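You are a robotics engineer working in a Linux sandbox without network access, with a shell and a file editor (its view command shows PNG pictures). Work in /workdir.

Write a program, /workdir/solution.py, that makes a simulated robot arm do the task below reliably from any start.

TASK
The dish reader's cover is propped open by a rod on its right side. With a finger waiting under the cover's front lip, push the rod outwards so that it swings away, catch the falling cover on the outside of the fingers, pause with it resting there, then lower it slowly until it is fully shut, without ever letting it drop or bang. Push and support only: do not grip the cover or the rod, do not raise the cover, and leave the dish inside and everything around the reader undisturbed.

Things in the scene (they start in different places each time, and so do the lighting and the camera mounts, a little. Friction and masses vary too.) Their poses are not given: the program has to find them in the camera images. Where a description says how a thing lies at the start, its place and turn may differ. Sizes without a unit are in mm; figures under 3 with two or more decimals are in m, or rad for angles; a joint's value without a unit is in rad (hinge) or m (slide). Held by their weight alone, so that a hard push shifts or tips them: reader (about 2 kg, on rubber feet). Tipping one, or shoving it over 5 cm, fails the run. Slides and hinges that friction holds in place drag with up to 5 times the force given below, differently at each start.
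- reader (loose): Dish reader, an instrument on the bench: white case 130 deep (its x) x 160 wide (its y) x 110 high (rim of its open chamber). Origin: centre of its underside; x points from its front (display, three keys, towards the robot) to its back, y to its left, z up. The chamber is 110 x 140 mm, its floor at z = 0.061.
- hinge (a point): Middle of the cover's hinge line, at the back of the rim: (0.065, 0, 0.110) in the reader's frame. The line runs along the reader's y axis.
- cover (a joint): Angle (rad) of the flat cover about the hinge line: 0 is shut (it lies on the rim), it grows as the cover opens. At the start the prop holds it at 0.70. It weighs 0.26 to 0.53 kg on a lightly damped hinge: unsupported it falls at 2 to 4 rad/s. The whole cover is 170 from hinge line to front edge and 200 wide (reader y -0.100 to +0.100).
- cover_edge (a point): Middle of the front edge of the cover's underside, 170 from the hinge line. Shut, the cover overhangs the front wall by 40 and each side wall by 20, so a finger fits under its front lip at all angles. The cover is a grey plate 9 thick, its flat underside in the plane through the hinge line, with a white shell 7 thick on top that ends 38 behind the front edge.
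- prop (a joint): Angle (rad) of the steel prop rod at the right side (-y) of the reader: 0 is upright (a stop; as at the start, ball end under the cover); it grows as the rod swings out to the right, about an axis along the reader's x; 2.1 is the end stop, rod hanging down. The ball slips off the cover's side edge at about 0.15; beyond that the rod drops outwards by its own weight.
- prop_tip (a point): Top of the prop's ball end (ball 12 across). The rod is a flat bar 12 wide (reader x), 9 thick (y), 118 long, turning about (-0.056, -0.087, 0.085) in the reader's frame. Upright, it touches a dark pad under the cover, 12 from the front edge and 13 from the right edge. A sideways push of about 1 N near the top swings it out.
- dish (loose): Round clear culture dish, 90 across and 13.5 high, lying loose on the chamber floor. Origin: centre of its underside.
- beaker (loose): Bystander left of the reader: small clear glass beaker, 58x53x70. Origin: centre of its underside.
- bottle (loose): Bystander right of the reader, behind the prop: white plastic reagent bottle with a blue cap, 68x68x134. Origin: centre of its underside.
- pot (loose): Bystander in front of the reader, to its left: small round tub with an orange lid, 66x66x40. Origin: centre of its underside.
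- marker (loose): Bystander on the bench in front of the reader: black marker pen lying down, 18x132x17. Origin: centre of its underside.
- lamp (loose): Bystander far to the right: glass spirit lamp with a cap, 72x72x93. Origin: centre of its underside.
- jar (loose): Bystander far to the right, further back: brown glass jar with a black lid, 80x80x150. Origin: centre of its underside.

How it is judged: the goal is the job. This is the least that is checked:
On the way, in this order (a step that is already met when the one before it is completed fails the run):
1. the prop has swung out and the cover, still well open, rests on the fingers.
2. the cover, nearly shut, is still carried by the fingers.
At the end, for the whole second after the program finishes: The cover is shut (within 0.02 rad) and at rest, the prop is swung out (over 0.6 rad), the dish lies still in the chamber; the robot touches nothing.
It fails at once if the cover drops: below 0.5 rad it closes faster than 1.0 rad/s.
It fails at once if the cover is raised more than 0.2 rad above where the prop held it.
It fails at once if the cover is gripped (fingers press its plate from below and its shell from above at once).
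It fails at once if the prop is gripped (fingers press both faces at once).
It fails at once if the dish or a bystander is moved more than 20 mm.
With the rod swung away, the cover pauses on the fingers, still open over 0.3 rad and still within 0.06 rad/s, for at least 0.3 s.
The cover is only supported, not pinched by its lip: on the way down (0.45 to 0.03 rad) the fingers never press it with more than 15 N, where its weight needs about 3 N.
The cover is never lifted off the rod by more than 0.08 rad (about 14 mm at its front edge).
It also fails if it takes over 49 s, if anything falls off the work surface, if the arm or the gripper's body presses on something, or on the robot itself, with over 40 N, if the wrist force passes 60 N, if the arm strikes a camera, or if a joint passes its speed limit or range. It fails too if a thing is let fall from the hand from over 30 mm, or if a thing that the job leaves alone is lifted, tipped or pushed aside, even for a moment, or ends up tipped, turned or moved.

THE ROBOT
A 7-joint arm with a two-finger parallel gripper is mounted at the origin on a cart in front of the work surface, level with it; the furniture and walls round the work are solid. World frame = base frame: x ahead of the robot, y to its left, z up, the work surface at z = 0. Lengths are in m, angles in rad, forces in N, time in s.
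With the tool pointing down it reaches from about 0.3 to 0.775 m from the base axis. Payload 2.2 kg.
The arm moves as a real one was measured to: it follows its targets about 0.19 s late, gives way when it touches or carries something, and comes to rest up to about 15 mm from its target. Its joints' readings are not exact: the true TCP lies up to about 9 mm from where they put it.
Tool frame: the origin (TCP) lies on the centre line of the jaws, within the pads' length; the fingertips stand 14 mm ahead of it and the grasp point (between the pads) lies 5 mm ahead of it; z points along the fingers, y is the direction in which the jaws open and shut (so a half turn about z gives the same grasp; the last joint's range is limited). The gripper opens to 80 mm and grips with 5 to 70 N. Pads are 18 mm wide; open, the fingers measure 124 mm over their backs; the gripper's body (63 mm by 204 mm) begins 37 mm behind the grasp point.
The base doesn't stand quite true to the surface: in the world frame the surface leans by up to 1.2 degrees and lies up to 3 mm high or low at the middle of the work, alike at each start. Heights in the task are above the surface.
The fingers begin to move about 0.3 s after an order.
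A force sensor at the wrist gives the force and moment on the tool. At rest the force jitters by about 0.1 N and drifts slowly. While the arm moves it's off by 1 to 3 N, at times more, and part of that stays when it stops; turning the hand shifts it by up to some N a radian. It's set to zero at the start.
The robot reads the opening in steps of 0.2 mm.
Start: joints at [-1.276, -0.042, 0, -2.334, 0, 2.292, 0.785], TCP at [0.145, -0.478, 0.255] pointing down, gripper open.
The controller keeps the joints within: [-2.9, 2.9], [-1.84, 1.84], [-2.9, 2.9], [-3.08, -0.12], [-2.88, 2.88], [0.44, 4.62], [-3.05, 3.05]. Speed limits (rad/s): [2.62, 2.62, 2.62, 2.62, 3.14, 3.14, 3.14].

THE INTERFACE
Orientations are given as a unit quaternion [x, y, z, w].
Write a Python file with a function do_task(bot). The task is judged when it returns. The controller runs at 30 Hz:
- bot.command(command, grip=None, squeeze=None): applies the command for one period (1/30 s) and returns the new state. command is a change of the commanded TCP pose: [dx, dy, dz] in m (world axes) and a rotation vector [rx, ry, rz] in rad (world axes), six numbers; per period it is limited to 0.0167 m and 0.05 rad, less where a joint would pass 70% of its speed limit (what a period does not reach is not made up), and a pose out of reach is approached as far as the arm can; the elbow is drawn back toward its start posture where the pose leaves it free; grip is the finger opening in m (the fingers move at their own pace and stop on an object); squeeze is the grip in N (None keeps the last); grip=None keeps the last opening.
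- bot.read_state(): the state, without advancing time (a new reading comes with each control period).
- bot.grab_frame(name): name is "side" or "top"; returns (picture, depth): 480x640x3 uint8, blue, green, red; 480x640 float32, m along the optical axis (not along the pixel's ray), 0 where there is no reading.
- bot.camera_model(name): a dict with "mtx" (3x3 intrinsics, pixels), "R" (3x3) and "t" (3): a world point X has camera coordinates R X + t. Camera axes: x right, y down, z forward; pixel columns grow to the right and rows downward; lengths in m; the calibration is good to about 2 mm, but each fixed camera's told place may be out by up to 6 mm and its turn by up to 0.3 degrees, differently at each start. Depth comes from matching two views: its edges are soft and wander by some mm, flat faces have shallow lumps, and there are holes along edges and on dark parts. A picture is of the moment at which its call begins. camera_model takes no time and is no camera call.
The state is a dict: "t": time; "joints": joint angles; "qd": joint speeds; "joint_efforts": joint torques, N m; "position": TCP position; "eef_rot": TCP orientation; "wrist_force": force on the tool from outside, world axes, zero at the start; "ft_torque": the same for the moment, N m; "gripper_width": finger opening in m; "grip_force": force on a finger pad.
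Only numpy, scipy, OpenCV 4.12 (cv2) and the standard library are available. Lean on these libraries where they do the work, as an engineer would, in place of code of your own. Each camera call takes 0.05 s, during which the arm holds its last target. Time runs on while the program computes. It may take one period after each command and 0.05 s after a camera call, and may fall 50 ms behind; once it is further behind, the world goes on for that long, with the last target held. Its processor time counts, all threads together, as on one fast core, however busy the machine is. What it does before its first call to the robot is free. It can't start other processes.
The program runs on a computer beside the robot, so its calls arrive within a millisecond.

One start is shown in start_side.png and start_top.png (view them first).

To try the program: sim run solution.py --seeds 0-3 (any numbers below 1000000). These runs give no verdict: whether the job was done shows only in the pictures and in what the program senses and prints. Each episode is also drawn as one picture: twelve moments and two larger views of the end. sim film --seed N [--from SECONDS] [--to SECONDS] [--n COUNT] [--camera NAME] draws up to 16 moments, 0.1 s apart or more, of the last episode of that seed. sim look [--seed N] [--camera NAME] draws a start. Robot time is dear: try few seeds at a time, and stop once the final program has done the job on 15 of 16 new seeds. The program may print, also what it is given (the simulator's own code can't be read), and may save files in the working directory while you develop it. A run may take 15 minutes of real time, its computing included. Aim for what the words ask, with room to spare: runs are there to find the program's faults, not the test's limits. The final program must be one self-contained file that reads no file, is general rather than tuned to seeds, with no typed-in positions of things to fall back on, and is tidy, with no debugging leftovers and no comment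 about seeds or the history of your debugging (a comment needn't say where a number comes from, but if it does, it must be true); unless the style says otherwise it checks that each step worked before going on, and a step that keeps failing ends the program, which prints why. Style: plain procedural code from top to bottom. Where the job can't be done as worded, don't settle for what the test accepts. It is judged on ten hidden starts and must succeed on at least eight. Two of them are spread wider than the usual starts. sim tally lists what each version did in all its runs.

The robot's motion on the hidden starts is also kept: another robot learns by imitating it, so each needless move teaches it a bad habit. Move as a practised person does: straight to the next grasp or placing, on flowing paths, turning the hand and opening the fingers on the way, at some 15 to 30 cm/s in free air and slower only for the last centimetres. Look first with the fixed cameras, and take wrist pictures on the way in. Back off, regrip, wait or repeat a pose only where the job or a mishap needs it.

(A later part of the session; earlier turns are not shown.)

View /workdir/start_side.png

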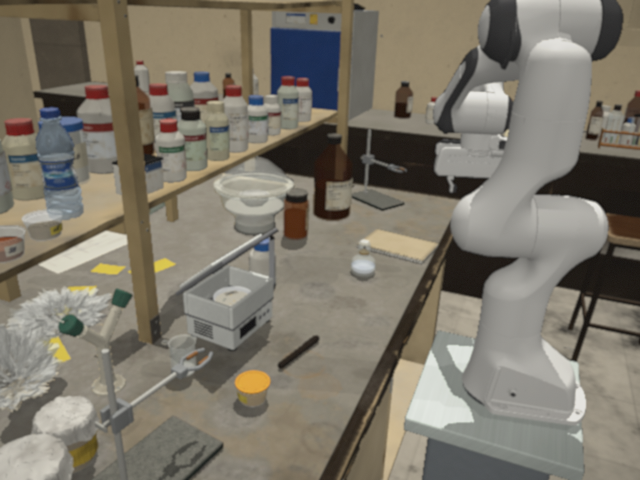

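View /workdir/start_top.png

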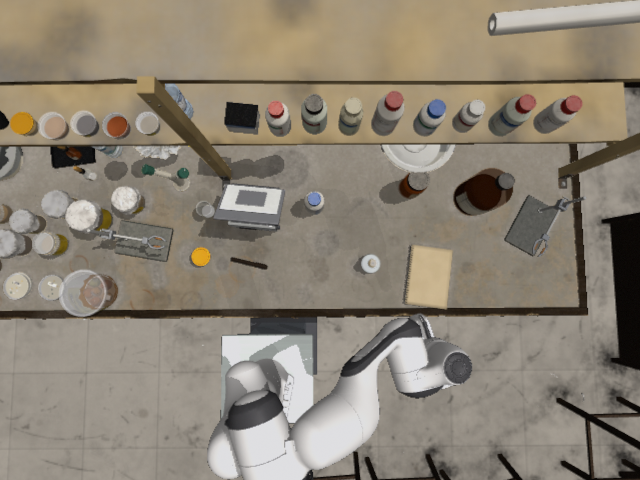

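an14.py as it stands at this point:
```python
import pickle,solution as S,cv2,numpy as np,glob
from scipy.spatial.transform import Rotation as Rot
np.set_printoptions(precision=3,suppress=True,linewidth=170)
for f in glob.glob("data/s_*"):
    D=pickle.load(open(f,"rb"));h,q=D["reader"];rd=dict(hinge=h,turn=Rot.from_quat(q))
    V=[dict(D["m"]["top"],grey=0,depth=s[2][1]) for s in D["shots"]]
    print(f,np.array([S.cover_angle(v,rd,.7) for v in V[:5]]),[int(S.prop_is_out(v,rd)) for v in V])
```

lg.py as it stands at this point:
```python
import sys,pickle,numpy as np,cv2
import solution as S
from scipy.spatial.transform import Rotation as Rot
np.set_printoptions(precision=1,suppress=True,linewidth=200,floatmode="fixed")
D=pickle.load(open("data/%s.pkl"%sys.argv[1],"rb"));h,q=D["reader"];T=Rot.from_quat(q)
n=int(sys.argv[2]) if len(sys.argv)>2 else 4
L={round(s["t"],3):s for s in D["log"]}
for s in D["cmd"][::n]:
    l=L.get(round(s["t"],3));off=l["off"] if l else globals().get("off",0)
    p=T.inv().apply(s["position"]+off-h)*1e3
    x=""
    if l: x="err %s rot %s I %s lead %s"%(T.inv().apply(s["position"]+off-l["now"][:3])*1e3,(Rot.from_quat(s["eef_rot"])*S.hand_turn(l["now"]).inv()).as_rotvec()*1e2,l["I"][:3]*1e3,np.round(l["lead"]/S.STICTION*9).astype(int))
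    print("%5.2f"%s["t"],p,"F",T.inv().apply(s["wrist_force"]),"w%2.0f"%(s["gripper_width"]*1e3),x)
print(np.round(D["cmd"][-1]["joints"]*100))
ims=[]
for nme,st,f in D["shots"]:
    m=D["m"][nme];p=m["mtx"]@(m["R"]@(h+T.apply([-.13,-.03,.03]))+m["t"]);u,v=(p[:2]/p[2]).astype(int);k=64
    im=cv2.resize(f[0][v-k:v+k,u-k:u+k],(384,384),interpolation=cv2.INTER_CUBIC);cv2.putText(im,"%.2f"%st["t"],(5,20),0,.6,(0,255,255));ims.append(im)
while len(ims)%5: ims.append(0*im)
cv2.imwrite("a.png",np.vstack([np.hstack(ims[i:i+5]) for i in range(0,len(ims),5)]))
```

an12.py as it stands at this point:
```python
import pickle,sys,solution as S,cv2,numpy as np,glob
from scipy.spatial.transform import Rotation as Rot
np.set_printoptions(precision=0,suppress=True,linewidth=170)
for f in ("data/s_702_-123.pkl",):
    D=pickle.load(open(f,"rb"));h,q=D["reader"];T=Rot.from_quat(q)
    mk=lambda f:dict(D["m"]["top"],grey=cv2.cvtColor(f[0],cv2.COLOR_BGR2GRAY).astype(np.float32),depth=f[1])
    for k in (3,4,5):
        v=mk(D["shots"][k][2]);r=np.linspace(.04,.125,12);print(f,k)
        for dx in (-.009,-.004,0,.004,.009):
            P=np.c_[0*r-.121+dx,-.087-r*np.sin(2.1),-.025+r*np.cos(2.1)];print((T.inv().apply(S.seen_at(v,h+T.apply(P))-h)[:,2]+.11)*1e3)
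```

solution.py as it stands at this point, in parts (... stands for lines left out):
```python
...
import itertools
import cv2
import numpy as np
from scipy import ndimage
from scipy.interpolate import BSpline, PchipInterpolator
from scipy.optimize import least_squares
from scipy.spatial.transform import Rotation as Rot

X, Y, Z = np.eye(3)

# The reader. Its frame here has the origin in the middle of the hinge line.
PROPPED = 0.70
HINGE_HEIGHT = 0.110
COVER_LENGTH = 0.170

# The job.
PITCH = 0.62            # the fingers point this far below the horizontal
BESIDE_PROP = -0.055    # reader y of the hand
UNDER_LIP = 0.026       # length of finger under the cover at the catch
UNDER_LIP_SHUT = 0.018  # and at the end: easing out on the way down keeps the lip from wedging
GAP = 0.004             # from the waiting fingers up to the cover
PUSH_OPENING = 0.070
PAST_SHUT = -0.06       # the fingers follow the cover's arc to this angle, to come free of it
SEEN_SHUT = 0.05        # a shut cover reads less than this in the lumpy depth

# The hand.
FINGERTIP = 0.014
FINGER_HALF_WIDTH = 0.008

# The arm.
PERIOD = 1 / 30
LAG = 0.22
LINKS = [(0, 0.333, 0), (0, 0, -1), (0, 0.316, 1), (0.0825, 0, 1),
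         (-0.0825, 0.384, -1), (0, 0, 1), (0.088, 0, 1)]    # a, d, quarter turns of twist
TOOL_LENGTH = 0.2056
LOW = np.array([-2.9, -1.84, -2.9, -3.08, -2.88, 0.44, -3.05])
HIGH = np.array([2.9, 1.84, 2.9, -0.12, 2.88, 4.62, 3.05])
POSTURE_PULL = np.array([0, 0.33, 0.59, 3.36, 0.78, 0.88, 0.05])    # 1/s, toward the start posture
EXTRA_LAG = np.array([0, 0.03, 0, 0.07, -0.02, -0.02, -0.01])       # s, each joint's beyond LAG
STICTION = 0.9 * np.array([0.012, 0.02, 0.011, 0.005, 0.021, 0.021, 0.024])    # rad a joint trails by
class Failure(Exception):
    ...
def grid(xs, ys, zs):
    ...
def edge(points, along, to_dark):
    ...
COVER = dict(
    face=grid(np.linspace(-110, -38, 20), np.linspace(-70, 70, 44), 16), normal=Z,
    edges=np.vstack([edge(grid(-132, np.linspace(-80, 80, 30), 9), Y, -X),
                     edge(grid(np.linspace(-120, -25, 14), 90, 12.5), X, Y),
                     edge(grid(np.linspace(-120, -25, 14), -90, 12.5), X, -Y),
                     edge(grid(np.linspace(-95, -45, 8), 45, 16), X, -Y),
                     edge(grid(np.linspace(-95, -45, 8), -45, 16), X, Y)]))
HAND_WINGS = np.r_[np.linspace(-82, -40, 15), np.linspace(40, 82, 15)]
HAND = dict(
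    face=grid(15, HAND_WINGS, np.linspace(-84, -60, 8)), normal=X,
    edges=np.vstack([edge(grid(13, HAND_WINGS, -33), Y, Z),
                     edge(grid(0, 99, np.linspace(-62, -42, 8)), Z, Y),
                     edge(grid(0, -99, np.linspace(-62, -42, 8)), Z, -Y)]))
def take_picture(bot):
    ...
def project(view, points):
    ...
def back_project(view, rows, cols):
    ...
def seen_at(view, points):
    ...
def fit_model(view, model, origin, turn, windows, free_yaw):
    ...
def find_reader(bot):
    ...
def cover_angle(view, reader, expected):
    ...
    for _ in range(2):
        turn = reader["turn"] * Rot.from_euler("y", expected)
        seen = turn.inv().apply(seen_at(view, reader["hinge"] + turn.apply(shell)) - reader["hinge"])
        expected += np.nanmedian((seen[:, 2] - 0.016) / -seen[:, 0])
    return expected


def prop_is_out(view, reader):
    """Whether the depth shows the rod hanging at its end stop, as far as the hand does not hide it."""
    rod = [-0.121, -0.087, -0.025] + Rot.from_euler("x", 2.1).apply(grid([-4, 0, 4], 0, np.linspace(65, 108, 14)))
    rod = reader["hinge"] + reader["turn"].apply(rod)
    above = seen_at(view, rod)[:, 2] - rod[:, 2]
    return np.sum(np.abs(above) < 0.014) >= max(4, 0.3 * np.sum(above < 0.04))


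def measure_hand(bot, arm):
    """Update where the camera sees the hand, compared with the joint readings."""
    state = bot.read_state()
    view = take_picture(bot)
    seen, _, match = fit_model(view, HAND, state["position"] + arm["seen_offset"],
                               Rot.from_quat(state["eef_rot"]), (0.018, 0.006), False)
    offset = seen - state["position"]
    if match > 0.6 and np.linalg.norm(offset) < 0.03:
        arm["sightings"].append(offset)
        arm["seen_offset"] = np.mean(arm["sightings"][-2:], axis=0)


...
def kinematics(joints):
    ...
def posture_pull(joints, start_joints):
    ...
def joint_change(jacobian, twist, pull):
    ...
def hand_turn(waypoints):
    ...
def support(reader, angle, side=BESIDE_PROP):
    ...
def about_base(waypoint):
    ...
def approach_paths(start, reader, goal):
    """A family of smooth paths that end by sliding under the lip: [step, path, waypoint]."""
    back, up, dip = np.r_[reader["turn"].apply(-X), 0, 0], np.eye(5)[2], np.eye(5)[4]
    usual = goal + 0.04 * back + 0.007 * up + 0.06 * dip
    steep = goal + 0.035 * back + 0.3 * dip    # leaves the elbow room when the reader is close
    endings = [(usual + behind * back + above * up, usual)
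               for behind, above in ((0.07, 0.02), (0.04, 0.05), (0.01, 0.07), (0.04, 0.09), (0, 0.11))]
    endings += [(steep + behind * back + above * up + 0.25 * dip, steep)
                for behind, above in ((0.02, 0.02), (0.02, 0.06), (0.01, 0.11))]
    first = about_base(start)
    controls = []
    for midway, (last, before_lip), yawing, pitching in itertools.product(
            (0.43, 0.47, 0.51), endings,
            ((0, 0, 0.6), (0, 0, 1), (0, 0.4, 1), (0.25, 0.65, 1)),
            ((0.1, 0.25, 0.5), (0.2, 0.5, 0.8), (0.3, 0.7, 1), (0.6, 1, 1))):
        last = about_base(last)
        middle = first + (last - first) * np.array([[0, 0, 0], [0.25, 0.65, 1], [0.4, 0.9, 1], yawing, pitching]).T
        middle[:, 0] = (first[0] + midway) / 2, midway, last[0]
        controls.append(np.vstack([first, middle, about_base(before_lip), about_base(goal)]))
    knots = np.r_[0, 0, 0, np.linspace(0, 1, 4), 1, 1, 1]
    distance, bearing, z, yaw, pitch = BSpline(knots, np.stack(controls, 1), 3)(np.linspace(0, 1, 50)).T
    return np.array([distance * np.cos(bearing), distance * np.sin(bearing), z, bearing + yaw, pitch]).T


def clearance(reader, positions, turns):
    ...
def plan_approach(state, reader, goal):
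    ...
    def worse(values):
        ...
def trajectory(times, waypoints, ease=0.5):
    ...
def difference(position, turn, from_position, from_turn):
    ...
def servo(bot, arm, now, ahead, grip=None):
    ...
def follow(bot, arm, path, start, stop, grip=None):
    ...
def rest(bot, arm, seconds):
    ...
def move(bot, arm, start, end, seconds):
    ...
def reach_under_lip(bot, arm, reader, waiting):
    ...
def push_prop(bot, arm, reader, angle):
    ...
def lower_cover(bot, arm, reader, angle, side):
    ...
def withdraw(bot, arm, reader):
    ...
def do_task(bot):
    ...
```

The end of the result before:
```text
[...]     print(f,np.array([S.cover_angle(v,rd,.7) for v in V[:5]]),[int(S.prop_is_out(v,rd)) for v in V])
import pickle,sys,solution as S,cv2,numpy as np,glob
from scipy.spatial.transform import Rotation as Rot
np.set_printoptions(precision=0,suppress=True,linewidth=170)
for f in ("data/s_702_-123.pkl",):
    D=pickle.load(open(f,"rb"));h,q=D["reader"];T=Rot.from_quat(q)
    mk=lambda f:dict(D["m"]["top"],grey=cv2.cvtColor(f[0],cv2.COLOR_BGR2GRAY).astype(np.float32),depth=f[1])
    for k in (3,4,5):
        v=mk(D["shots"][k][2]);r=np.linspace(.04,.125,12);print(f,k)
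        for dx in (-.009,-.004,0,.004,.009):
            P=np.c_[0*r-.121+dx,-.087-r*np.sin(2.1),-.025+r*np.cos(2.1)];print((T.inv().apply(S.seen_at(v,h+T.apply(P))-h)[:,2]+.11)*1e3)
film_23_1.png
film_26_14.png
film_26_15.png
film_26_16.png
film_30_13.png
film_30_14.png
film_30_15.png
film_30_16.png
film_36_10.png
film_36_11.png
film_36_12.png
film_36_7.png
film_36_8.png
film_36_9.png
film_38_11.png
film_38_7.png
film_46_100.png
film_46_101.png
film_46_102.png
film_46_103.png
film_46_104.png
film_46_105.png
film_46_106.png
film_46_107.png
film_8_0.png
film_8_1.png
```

```bash
cd /workdir && python3 an14.py; sed -i 's/s_702_-123/s_697_-26/; s/for k in (3,4,5)/for k in range(3,len(D["shots"]))/' an12.py; python3 an12.py; python3 lg.py s_697_-26 1000 | tail -5
```

View /workdir/pics/film_46_102.png

```text
data/s_655_-127.pkl [0.719 0.711 0.721 0.712 0.656] [0, 0, 0, 0, 1, 1, 1]
data/s_620_-220.pkl [0.688 0.679 0.674 0.675 0.614] [0, 0, 0, 0, 1, 1, 1]
data/s_576_75.pkl [0.696 0.706 0.698 0.697 0.64 ] [0, 0, 0, 0, 1, 1, 1]
data/s_610_38.pkl [0.692 0.7   0.688 0.691 0.645] [0, 0, 0, 0, 1, 1, 1]
data/s_601_-57.pkl [0.69  0.681 0.691 0.682 0.637] [0, 0, 0, 0, 0, 1, 1]
data/s_637_-258.pkl [0.695 0.682 0.688 0.691 0.652] [0, 0, 0, 0, 1, 1, 1]
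data/s_592_-66.pkl [0.706 0.708 0.711 0.71  0.652] [0, 0, 0, 0, 1, 1, 1]
data/s_697_-26.pkl [0.656 0.669 0.667 0.673 0.621] [0, 0, 0, 0, 0, 0, 0]
data/s_666_66.pkl [0.683 0.687 0.676 0.693 0.63 ] [0, 0, 0, 0, 1, 1, 1]
data/s_690_19.pkl [0.689 0.681 0.698 0.686 0.632] [0, 0, 0, 0, 1, 1, 1]
data/s_683_-196.pkl [0.718 0.704 0.702 0.716 0.66 ] [0, 0, 0, 0, 1, 1, 1]
data/s_632_-89.pkl [0.687 0.681 0.69  0.693 0.659] [0, 0, 0, 0, 1, 1, 1]
data/s_569_39.pkl [0.694 0.696 0.702 0.688 0.673] [0, 0, 0, 0, 1, 1, 1]
data/s_648_-68.pkl [0.665 0.662 0.672 0.664 0.623] [0, 0, 0, 0, 1, 1, 1]
data/s_702_-123.pkl [0.69  0.703 0.705 0.684 0.627] [0, 0, 0, 0, 1, 1, 1]
data/s_627_6.pkl [0.673 0.666 0.698 0.678 0.633] [0, 0, 0, 0, 1, 1, 1]
data/s_544_207.pkl [0.683 0.691 0.697 0.69  0.633] [0, 0, 0, 0, 1, 1, 1]
data/s_617_-136.pkl [0.673 0.683 0.678 0.686 0.671] [0, 0, 0, 0, 1, 1, 1]
data/s_697_-26.pkl 3
[-6. -2. -7. -8. -1. -4. -3. -6. -4. -1. -2. -3.]
[ 0. -6. -9. -6. -5. -2. -3. -8. -8. -4.  0. -6.]
[-3. -6. -9. -8. -4. -2. -6.  1. -4. -1. -6. -4.]
[ 0. -5. -8. -8. -5. -2. -0.  1. -4. -0. -3. -6.]
[-3. -3. -5.  0.  1. -4. -3. -4.  1. -3. -0. -9.]
data/s_697_-26.pkl 4
[48. nan nan 43. 32. 37. 34. 30. 28. 18. 12.  5.]
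[55. 47. 48. 37. 32. 33. 32. 19. 18. 10. 15. 12.]
[47. nan nan 24. 12. 20. 10. 11.  8.  1. -1. -2.]
[nan 20.  8.  9.  3.  4. -5.  3.  1. -3. -3. -5.]
[ 6.  5.  9. -5. -2.  6. -3.  1.  4. -2. -6. -3.]
data/s_697_-26.pkl 5
[39. 35. 28. 35. 36. 37. 35. nan 30. 23. 18.  5.]
[45. 45. 49. 45. 38. 26. 24. nan 20. 16.  9.  1.]
[44. nan nan 29. nan nan nan nan -2.  2.  2.  1.]
[nan 16. 16. nan  8.  0. -1. -3.  0.  2. -5. -2.]
[ 3. -0.  4.  4. -2. -4. -3.  0. -6. -4. -2.  1.]
data/s_697_-26.pkl 6
[54. nan nan 37. 32. 38. 28. 32. 32. 33. 18. 13.]
[42. 41. 36. 36. 29. 28. 25. 12. 22. 15. 17.  8.]
[nan nan nan 23. 19. 21. 12.  7.  5.  2. 14.  4.]
[nan -1.  8. 11.  9.  5.  1.  7.  4.  5.  7. -0.]
[-7. -2.  3. -6.  6. -1.  7. -2.  0. -2.  2. -0.]
 0.42 [-398.1 -589.9  139.4] F [-0.0 -0.0 -0.0] w80 err [ 0.0 -0.0 -0.0] rot [ 0.4  0.1 -0.0] I [-0.0  0.0 -0.0] lead [0 0 0 0 0 0 0]
[  30.0   66.0  -18.0 -266.0   32.0  422.0   99.0]
```

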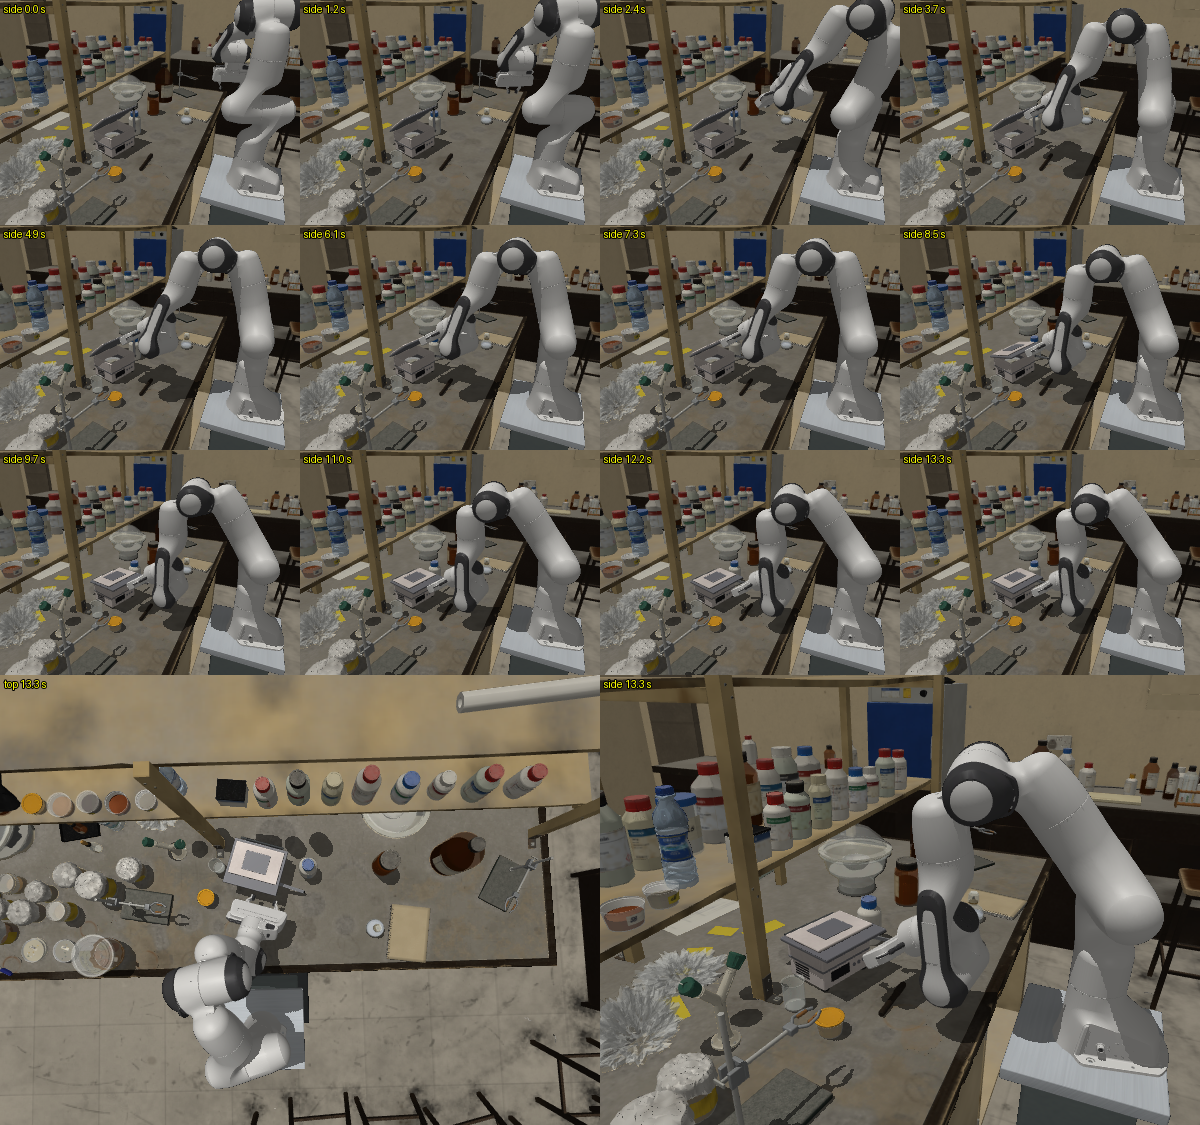

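```bash
cd /workdir && python3 - <<'E'
s=open('solution.py').read()
old=s[s.index('def prop_is_out'):s.index('def measure_hand')]
new='''def prop_is_out(view, reader):
    """Whether the depth shows the rod hanging at its end stop, as far as the hand does not hide it.

    Depth edges wander, so the thin rod is sought in a band: [across it, along it].
    """
    band = grid(np.linspace(-12, 12, 9), 0, np.linspace(65, 108, 14))
    band = reader["hinge"] + reader["turn"].apply(ROD_PIVOT + Rot.from_euler("x", ROD_END_STOP).apply(band))
    above = (seen_at(view, band)[:, 2] - band[:, 2]).reshape(9, -1)
    found, in_view = (np.abs(above) < 0.012).any(0), ~(above > 0.04).any(0)
    return np.sum(found & in_view) >= max(4, 0.5 * in_view.sum())


'''
s=s.replace(old,new)
s=s.replace("COVER_LENGTH = 0.170\n","COVER_LENGTH = 0.170\nROD_PIVOT = np.array([-0.121, -0.087, -0.025])\nROD_END_STOP = 2.1\n")
s=s.replace("SEEN_SHUT = 0.05 ","SEEN_SHUT = 0.06 ")
old=s[s.index('    for midway, (last, before_lip)'):s.index('        last = about_base(last)')]
new='''    midways = 0.43, 0.47, 0.51    # distance from the base halfway
    yawings = (0, 0, 0.6), (0, 0, 1), (0, 0.4, 1), (0.25, 0.65, 1)    # share done at the middle control points
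    pitchings = (0.1, 0.25, 0.5), (0.2, 0.5, 0.8), (0.3, 0.7, 1), (0.6, 1, 1)
    for midway, (last, before_lip), yawing, pitching in itertools.product(midways, endings, yawings, pitchings):
'''
s=s.replace(old,new)
s=s.replace("    controls = []\n    midways","    midways").replace("(0.6, 1, 1)\n    for midway","(0.6, 1, 1)\n    controls = []\n    for midway")
open('solution.py','w').write(s)
E
cat > an15.py <<'E'
import pickle,solution as S,numpy as np,glob
from scipy.spatial.transform import Rotation as Rot
np.set_printoptions(precision=3,suppress=True,linewidth=170)
for f in glob.glob("data/s_*"):
    D=pickle.load(open(f,"rb"));h,q=D["reader"];rd=dict(hinge=h,turn=Rot.from_quat(q))
    V=[dict(D["m"]["top"],grey=0,depth=s[2][1]) for s in D["shots"]]
    out=[]
    for v in V:
        band=S.grid(np.linspace(-12,12,9),0,np.linspace(65,108,14));band=h+rd["turn"].apply(S.ROD_PIVOT+Rot.from_euler("x",2.1).apply(band))
        a=(S.seen_at(v,band)[:,2]-band[:,2]).reshape(9,-1);fo,iv=(abs(a)<.012).any(0),~(a>.04).any(0)
        out.append("%d:%d/%d"%(S.prop_is_out(v,rd),(fo&iv).sum(),iv.sum()))
    print(f,*out,np.array([S.cover_angle(V[0],rd,.7)]+[S.cover_angle(v,rd,0) for v in V[5:]]))
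E
python3 an15.py; awk 'length>120' solution.py
```

```text
data/s_655_-127.pkl 0:0/14 0:0/14 0:0/14 0:0/14 0:1/1 1:14/14 1:14/14 [0.719 0.023 0.041]
data/s_620_-220.pkl 0:0/14 0:0/14 0:0/14 0:0/14 1:14/14 1:14/14 1:14/14 [0.688 0.013 0.025]
data/s_576_75.pkl 0:0/14 0:0/14 0:0/14 0:0/14 1:14/14 1:14/14 1:14/14 [0.696 0.009 0.012]
data/s_610_38.pkl 0:0/14 0:0/14 0:0/14 0:0/14 1:8/8 1:14/14 1:11/14 [0.692 0.011 0.009]
data/s_601_-57.pkl 0:0/14 0:0/14 0:0/14 0:0/14 1:14/14 1:13/14 1:12/14 [0.69  0.002 0.013]
data/s_637_-258.pkl 0:0/14 0:0/14 0:0/14 0:0/14 1:14/14 1:14/14 1:14/14 [0.695 0.024 0.015]
data/s_592_-66.pkl 0:0/14 0:0/14 0:0/14 0:0/14 1:11/11 1:14/14 1:14/14 [ 0.706 -0.004  0.002]
data/s_697_-26.pkl 0:0/14 0:0/14 0:0/14 0:0/14 1:13/14 1:11/14 1:13/14 [0.656 0.013 0.013]
data/s_666_66.pkl 0:0/14 0:0/14 0:0/14 0:0/14 1:14/14 1:14/14 1:14/14 [0.683 0.025 0.028]
data/s_690_19.pkl 0:0/14 0:0/14 0:0/14 0:0/14 1:6/8 1:14/14 1:14/14 [0.689 0.02  0.016]
data/s_683_-196.pkl 0:0/14 0:0/14 0:0/14 0:0/14 1:7/7 1:13/14 1:14/14 [0.718 0.008 0.011]
data/s_632_-89.pkl 0:0/14 0:0/14 0:0/14 0:0/14 1:14/14 1:14/14 1:14/14 [0.687 0.002 0.001]
data/s_569_39.pkl 0:0/14 0:0/14 0:0/14 0:0/14 1:14/14 1:14/14 1:14/14 [0.694 0.003 0.014]
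data/s_648_-68.pkl 0:0/14 0:0/14 0:0/14 0:0/14 1:12/14 1:13/14 1:14/14 [ 0.665  0.011 -0.007]
data/s_702_-123.pkl 0:0/14 0:0/14 0:0/14 0:0/14 0:2/2 1:14/14 1:14/14 [ 0.69  -0.001  0.008]
data/s_627_6.pkl 0:0/14 0:0/14 0:0/14 0:0/14 1:14/14 1:14/14 1:14/14 [ 0.673  0.015 -0.004]
data/s_544_207.pkl 0:0/14 0:0/14 0:0/14 0:0/14 1:12/13 1:14/14 1:14/14 [0.683 0.02  0.024]
data/s_617_-136.pkl 0:0/14 0:3/14 0:0/14 0:0/14 1:14/14 1:14/14 1:14/14 [ 0.673 -0.004 -0.   ]
```

```bash
cd /workdir && sim run solution.py --seeds 200-203
```

```text
seed 200: ran (13.23 s, 0.32 s of it while the program computed)
  peaks (forces smoothed over 0.04 s; joint_speed as a share of its limit): {'wrist_N': 1.94, 'joint_speed': 0.39}
  printed:
    The cover is shut and the prop is out.
seed 201: ran (13.39 s, 0.28 s of it while the program computed)
  peaks (forces smoothed over 0.04 s; joint_speed as a share of its limit): {'wrist_N': 1.8, 'joint_speed': 0.42}
  printed:
    The cover is shut and the prop is out.
seed 202: ran (14.07 s, 0.26 s of it while the program computed)
  peaks (forces smoothed over 0.04 s; joint_speed as a share of its limit): {'wrist_N': 1.79, 'joint_speed': 0.3}
  printed:
    The cover is shut and the prop is out.
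seed 203: ran (13.02 s, 0.27 s of it while the program computed)
  peaks (forces smoothed over 0.04 s; joint_speed as a share of its limit): {'wrist_N': 1.98, 'joint_speed': 0.28}
  printed:
    The cover is shut and the prop is out.
seed 200 drawn, picture: /workdir/pics/film_50_200.png
seed 201 drawn, picture: /workdir/pics/film_50_201.png
seed 202 drawn, picture: /workdir/pics/film_50_202.png
seed 203 drawn, picture: /workdir/pics/film_50_203.png
4 run
```

View /workdir/pics/film_50_202.png

```bash
cd /workdir && sim run solution.py --seeds 204-209
```

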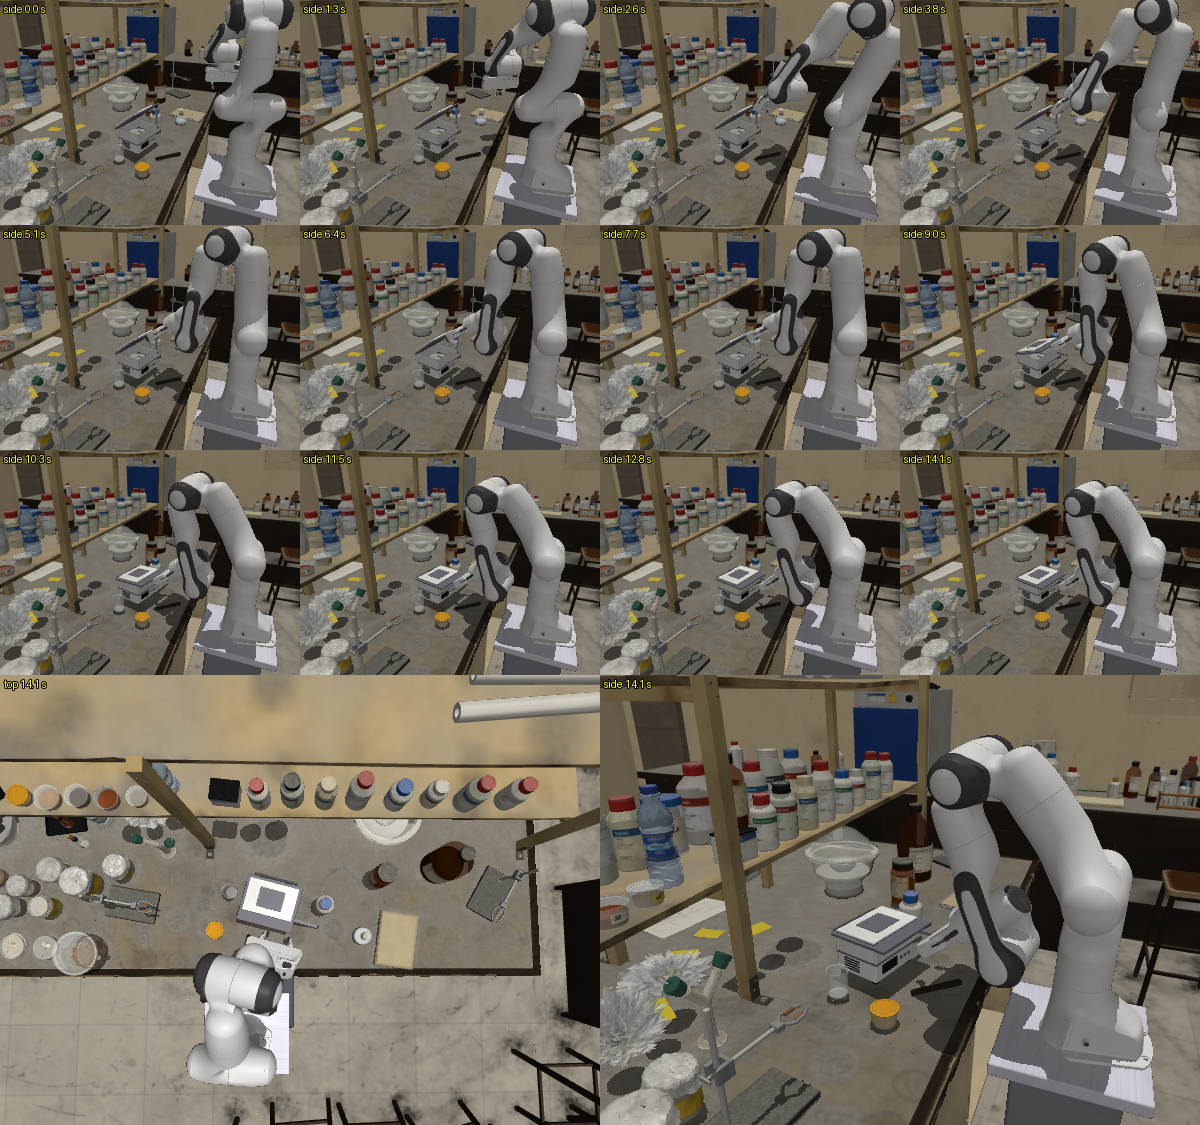

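```text
seed 204: ran (13.24 s, 0.29 s of it while the program computed)
  peaks (forces smoothed over 0.04 s; joint_speed as a share of its limit): {'wrist_N': 1.5, 'joint_speed': 0.38}
  printed:
    The cover is shut and the prop is out.
seed 205: ran (12.65 s, 0.3 s of it while the program computed)
  peaks (forces smoothed over 0.04 s; joint_speed as a share of its limit): {'wrist_N': 2.26, 'joint_speed': 0.36}
  printed:
    The cover is shut and the prop is out.
seed 206: ran (13.52 s, 0.28 s of it while the program computed)
  peaks (forces smoothed over 0.04 s; joint_speed as a share of its limit): {'wrist_N': 1.3, 'joint_speed': 0.41}
  printed:
    The cover is shut and the prop is out.
seed 207: ran (13.31 s, 0.26 s of it while the program computed)
  peaks (forces smoothed over 0.04 s; joint_speed as a share of its limit): {'wrist_N': 2.32, 'joint_speed': 0.37}
  printed:
    The cover is shut and the prop is out.
seed 208: ran (13.06 s, 0.28 s of it while the program computed)
  peaks (forces smoothed over 0.04 s; joint_speed as a share of its limit): {'wrist_N': 2.47, 'joint_speed': 0.36}
  printed:
    The cover is shut and the prop is out.
seed 209: ran (13.17 s, 0.26 s of it while the program computed)
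  peaks (forces smoothed over 0.04 s; joint_speed as a share of its limit): {'wrist_N': 2.18, 'joint_speed': 0.33}
  printed:
    The cover is shut and the prop is out.
seed 204 drawn, picture: /workdir/pics/film_56_204.png
seed 205 drawn, picture: /workdir/pics/film_56_205.png
seed 206 drawn, picture: /workdir/pics/film_56_206.png
seed 207 drawn, picture: /workdir/pics/film_56_207.png
seed 208 drawn, picture: /workdir/pics/film_56_208.png
seed 209 drawn, picture: /workdir/pics/film_56_209.png
6 run
```

```bash
cd /workdir && sim run solution.py --seeds 210-215; sim tally
```

```text
seed 210: ran (13.17 s, 0.28 s of it while the program computed)
  peaks (forces smoothed over 0.04 s; joint_speed as a share of its limit): {'wrist_N': 1.36, 'joint_speed': 0.33}
  printed:
    The cover is shut and the prop is out.
seed 211: ran (13.06 s, 0.31 s of it while the program computed)
  peaks (forces smoothed over 0.04 s; joint_speed as a share of its limit): {'wrist_N': 2.4, 'joint_speed': 0.42}
  printed:
    The cover is shut and the prop is out.
seed 212: ran (13.54 s, 0.29 s of it while the program computed)
  peaks (forces smoothed over 0.04 s; joint_speed as a share of its limit): {'wrist_N': 2.15, 'joint_speed': 0.48}
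  printed:
    The cover is shut and the prop is out.
seed 213: ran (13.07 s, 0.29 s of it while the program computed)
  peaks (forces smoothed over 0.04 s; joint_speed as a share of its limit): {'wrist_N': 1.91, 'joint_speed': 0.39}
  printed:
    The cover is shut and the prop is out.
seed 214: ran (16.22 s, 0.29 s of it while the program computed)
  peaks (forces smoothed over 0.04 s; joint_speed as a share of its limit): {'wrist_N': 1.92, 'joint_speed': 0.55}
  printed:
    The cover is shut and the prop is out.
seed 215: ran (13.42 s, 0.28 s of it while the program computed)
  peaks (forces smoothed over 0.04 s; joint_speed as a share of its limit): {'wrist_N': 1.93, 'joint_speed': 0.56}
  printed:
    The cover is shut and the prop is out.
seed 210 drawn, picture: /workdir/pics/film_62_210.png
seed 211 drawn, picture: /workdir/pics/film_62_211.png
seed 212 drawn, picture: /workdir/pics/film_62_212.png
seed 213 drawn, picture: /workdir/pics/film_62_213.png
seed 214 drawn, picture: /workdir/pics/film_62_214.png
seed 215 drawn, picture: /workdir/pics/film_62_215.png
6 run
version 1, grab.py: 6 runs, on seeds 0-5; peak wrist force 0 N, highest fall 0 mm, largest shift of a thing to be left alone 0 mm
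version 2, p1.py: 2 runs, on seeds 0-1; peak wrist force 1 N, highest fall 0 mm, largest shift of a thing to be left alone 0 mm
version 3, grab.py: 14 runs, on seeds 6-19; peak wrist force 0 N, highest fall 0 mm, largest shift of a thing to be left alone 0 mm
version 4, dev.py: 1 runs, on seeds 1; peak wrist force 3 N, highest fall 0 mm, largest shift of a thing to be left alone 0 mm
version 5, dev.py: 3 runs, on seeds 14-16; peak wrist force 17 N, highest fall 0 mm, largest shift of a thing to be left alone 1 mm
version 6, dev.py: 4 runs, on seeds 13-16; peak wrist force 4 N, highest fall 0 mm, largest shift of a thing to be left alone 0 mm
version 7, dev.py: 6 runs, on seeds 7-12; peak wrist force 4 N, highest fall 0 mm, largest shift of a thing to be left alone 0 mm
version 8, dev.py: 2 runs, on seeds 7,11; peak wrist force 3 N, highest fall 0 mm, largest shift of a thing to be left alone 0 mm
version 9, dev.py: 8 runs, on seeds 100-107; peak wrist force 2 N, highest fall 0 mm, largest shift of a thing to be left alone 0 mm
version 10, solution.py as it stands: 16 runs, on seeds 200-215; peak wrist force 2 N, highest fall 0 mm, largest shift of a thing to be left alone 0 mm
```

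```bash
cd /workdir && python3 - <<'E'
import cv2,glob,numpy as np
fs=sorted(glob.glob('pics/film_*_2[01][0-9].png'),key=lambda f:f[-7:])
T=[]
for f in fs:
    i=cv2.imread(f)[810:1010,160:420];i=cv2.resize(i,None,fx=1.4,fy=1.4,interpolation=cv2.INTER_CUBIC);cv2.putText(i,f[-7:-4],(4,18),0,.6,(0,255,255),2);T.append(i)
cv2.imwrite('a.png',np.vstack([np.hstack(T[k:k+4]) for k in range(0,16,4)]))
E
sim film --seed 214 --from 4 --to 13 --n 16 --camera top
```

View /workdir/pics/film_62_214.png

View /workdir/a.png

```text
picture: /workdir/pics/part_0_214.png
```

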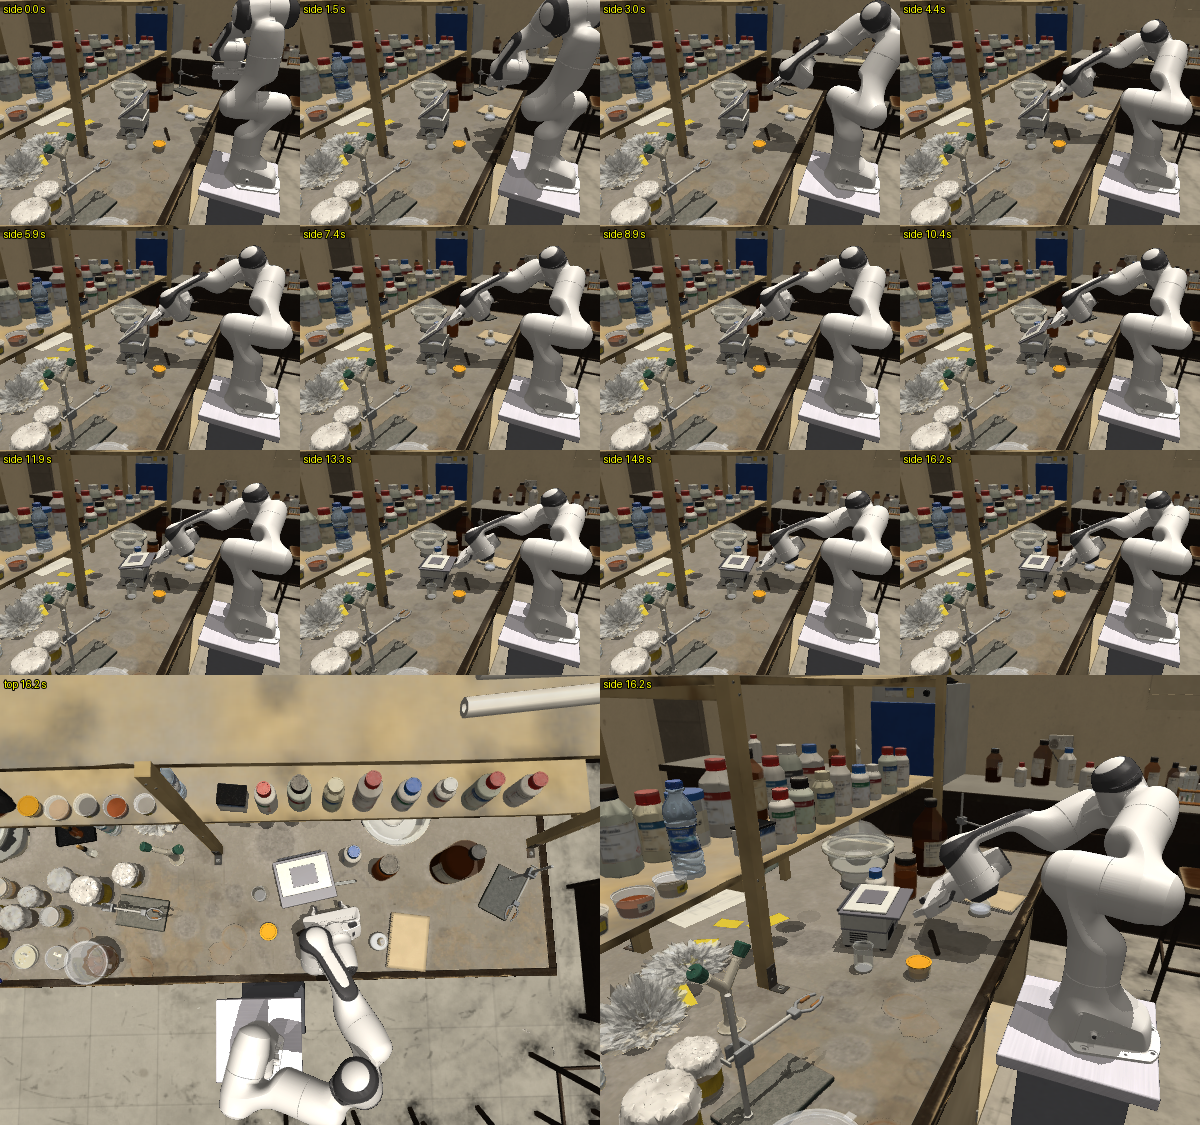

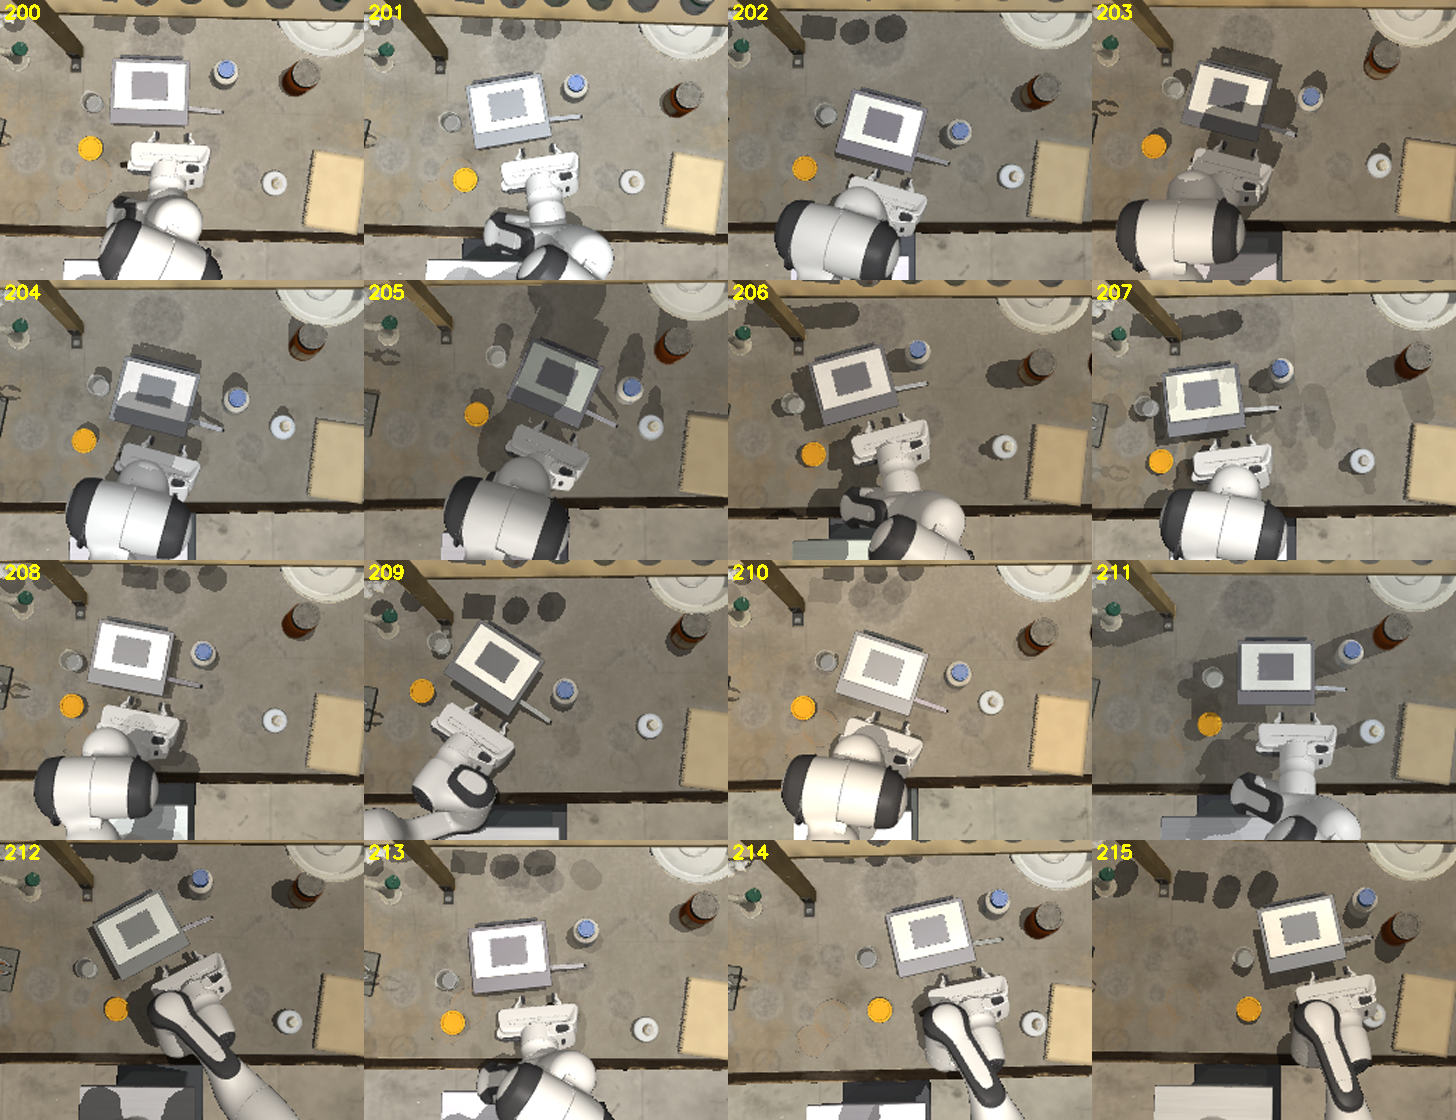

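View /workdir/pics/part_0_214.png

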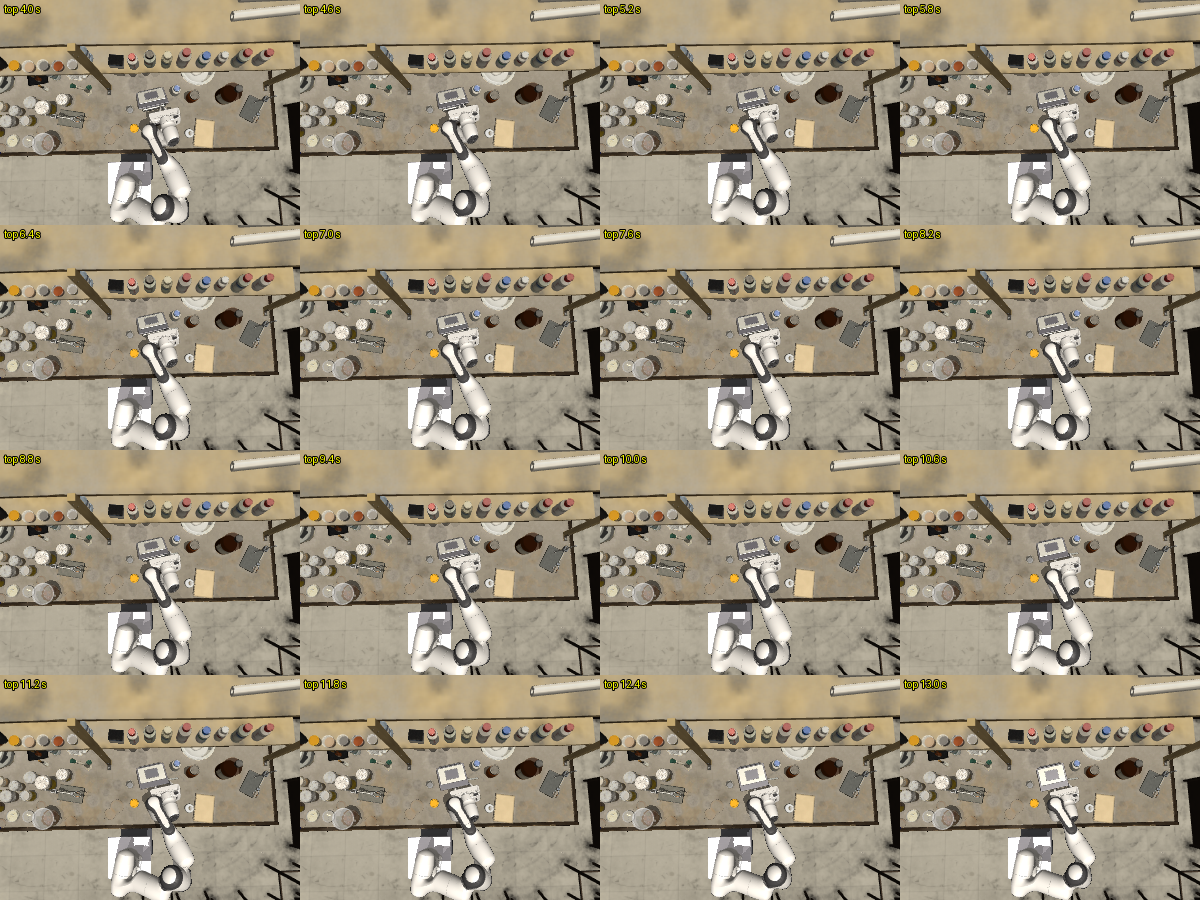

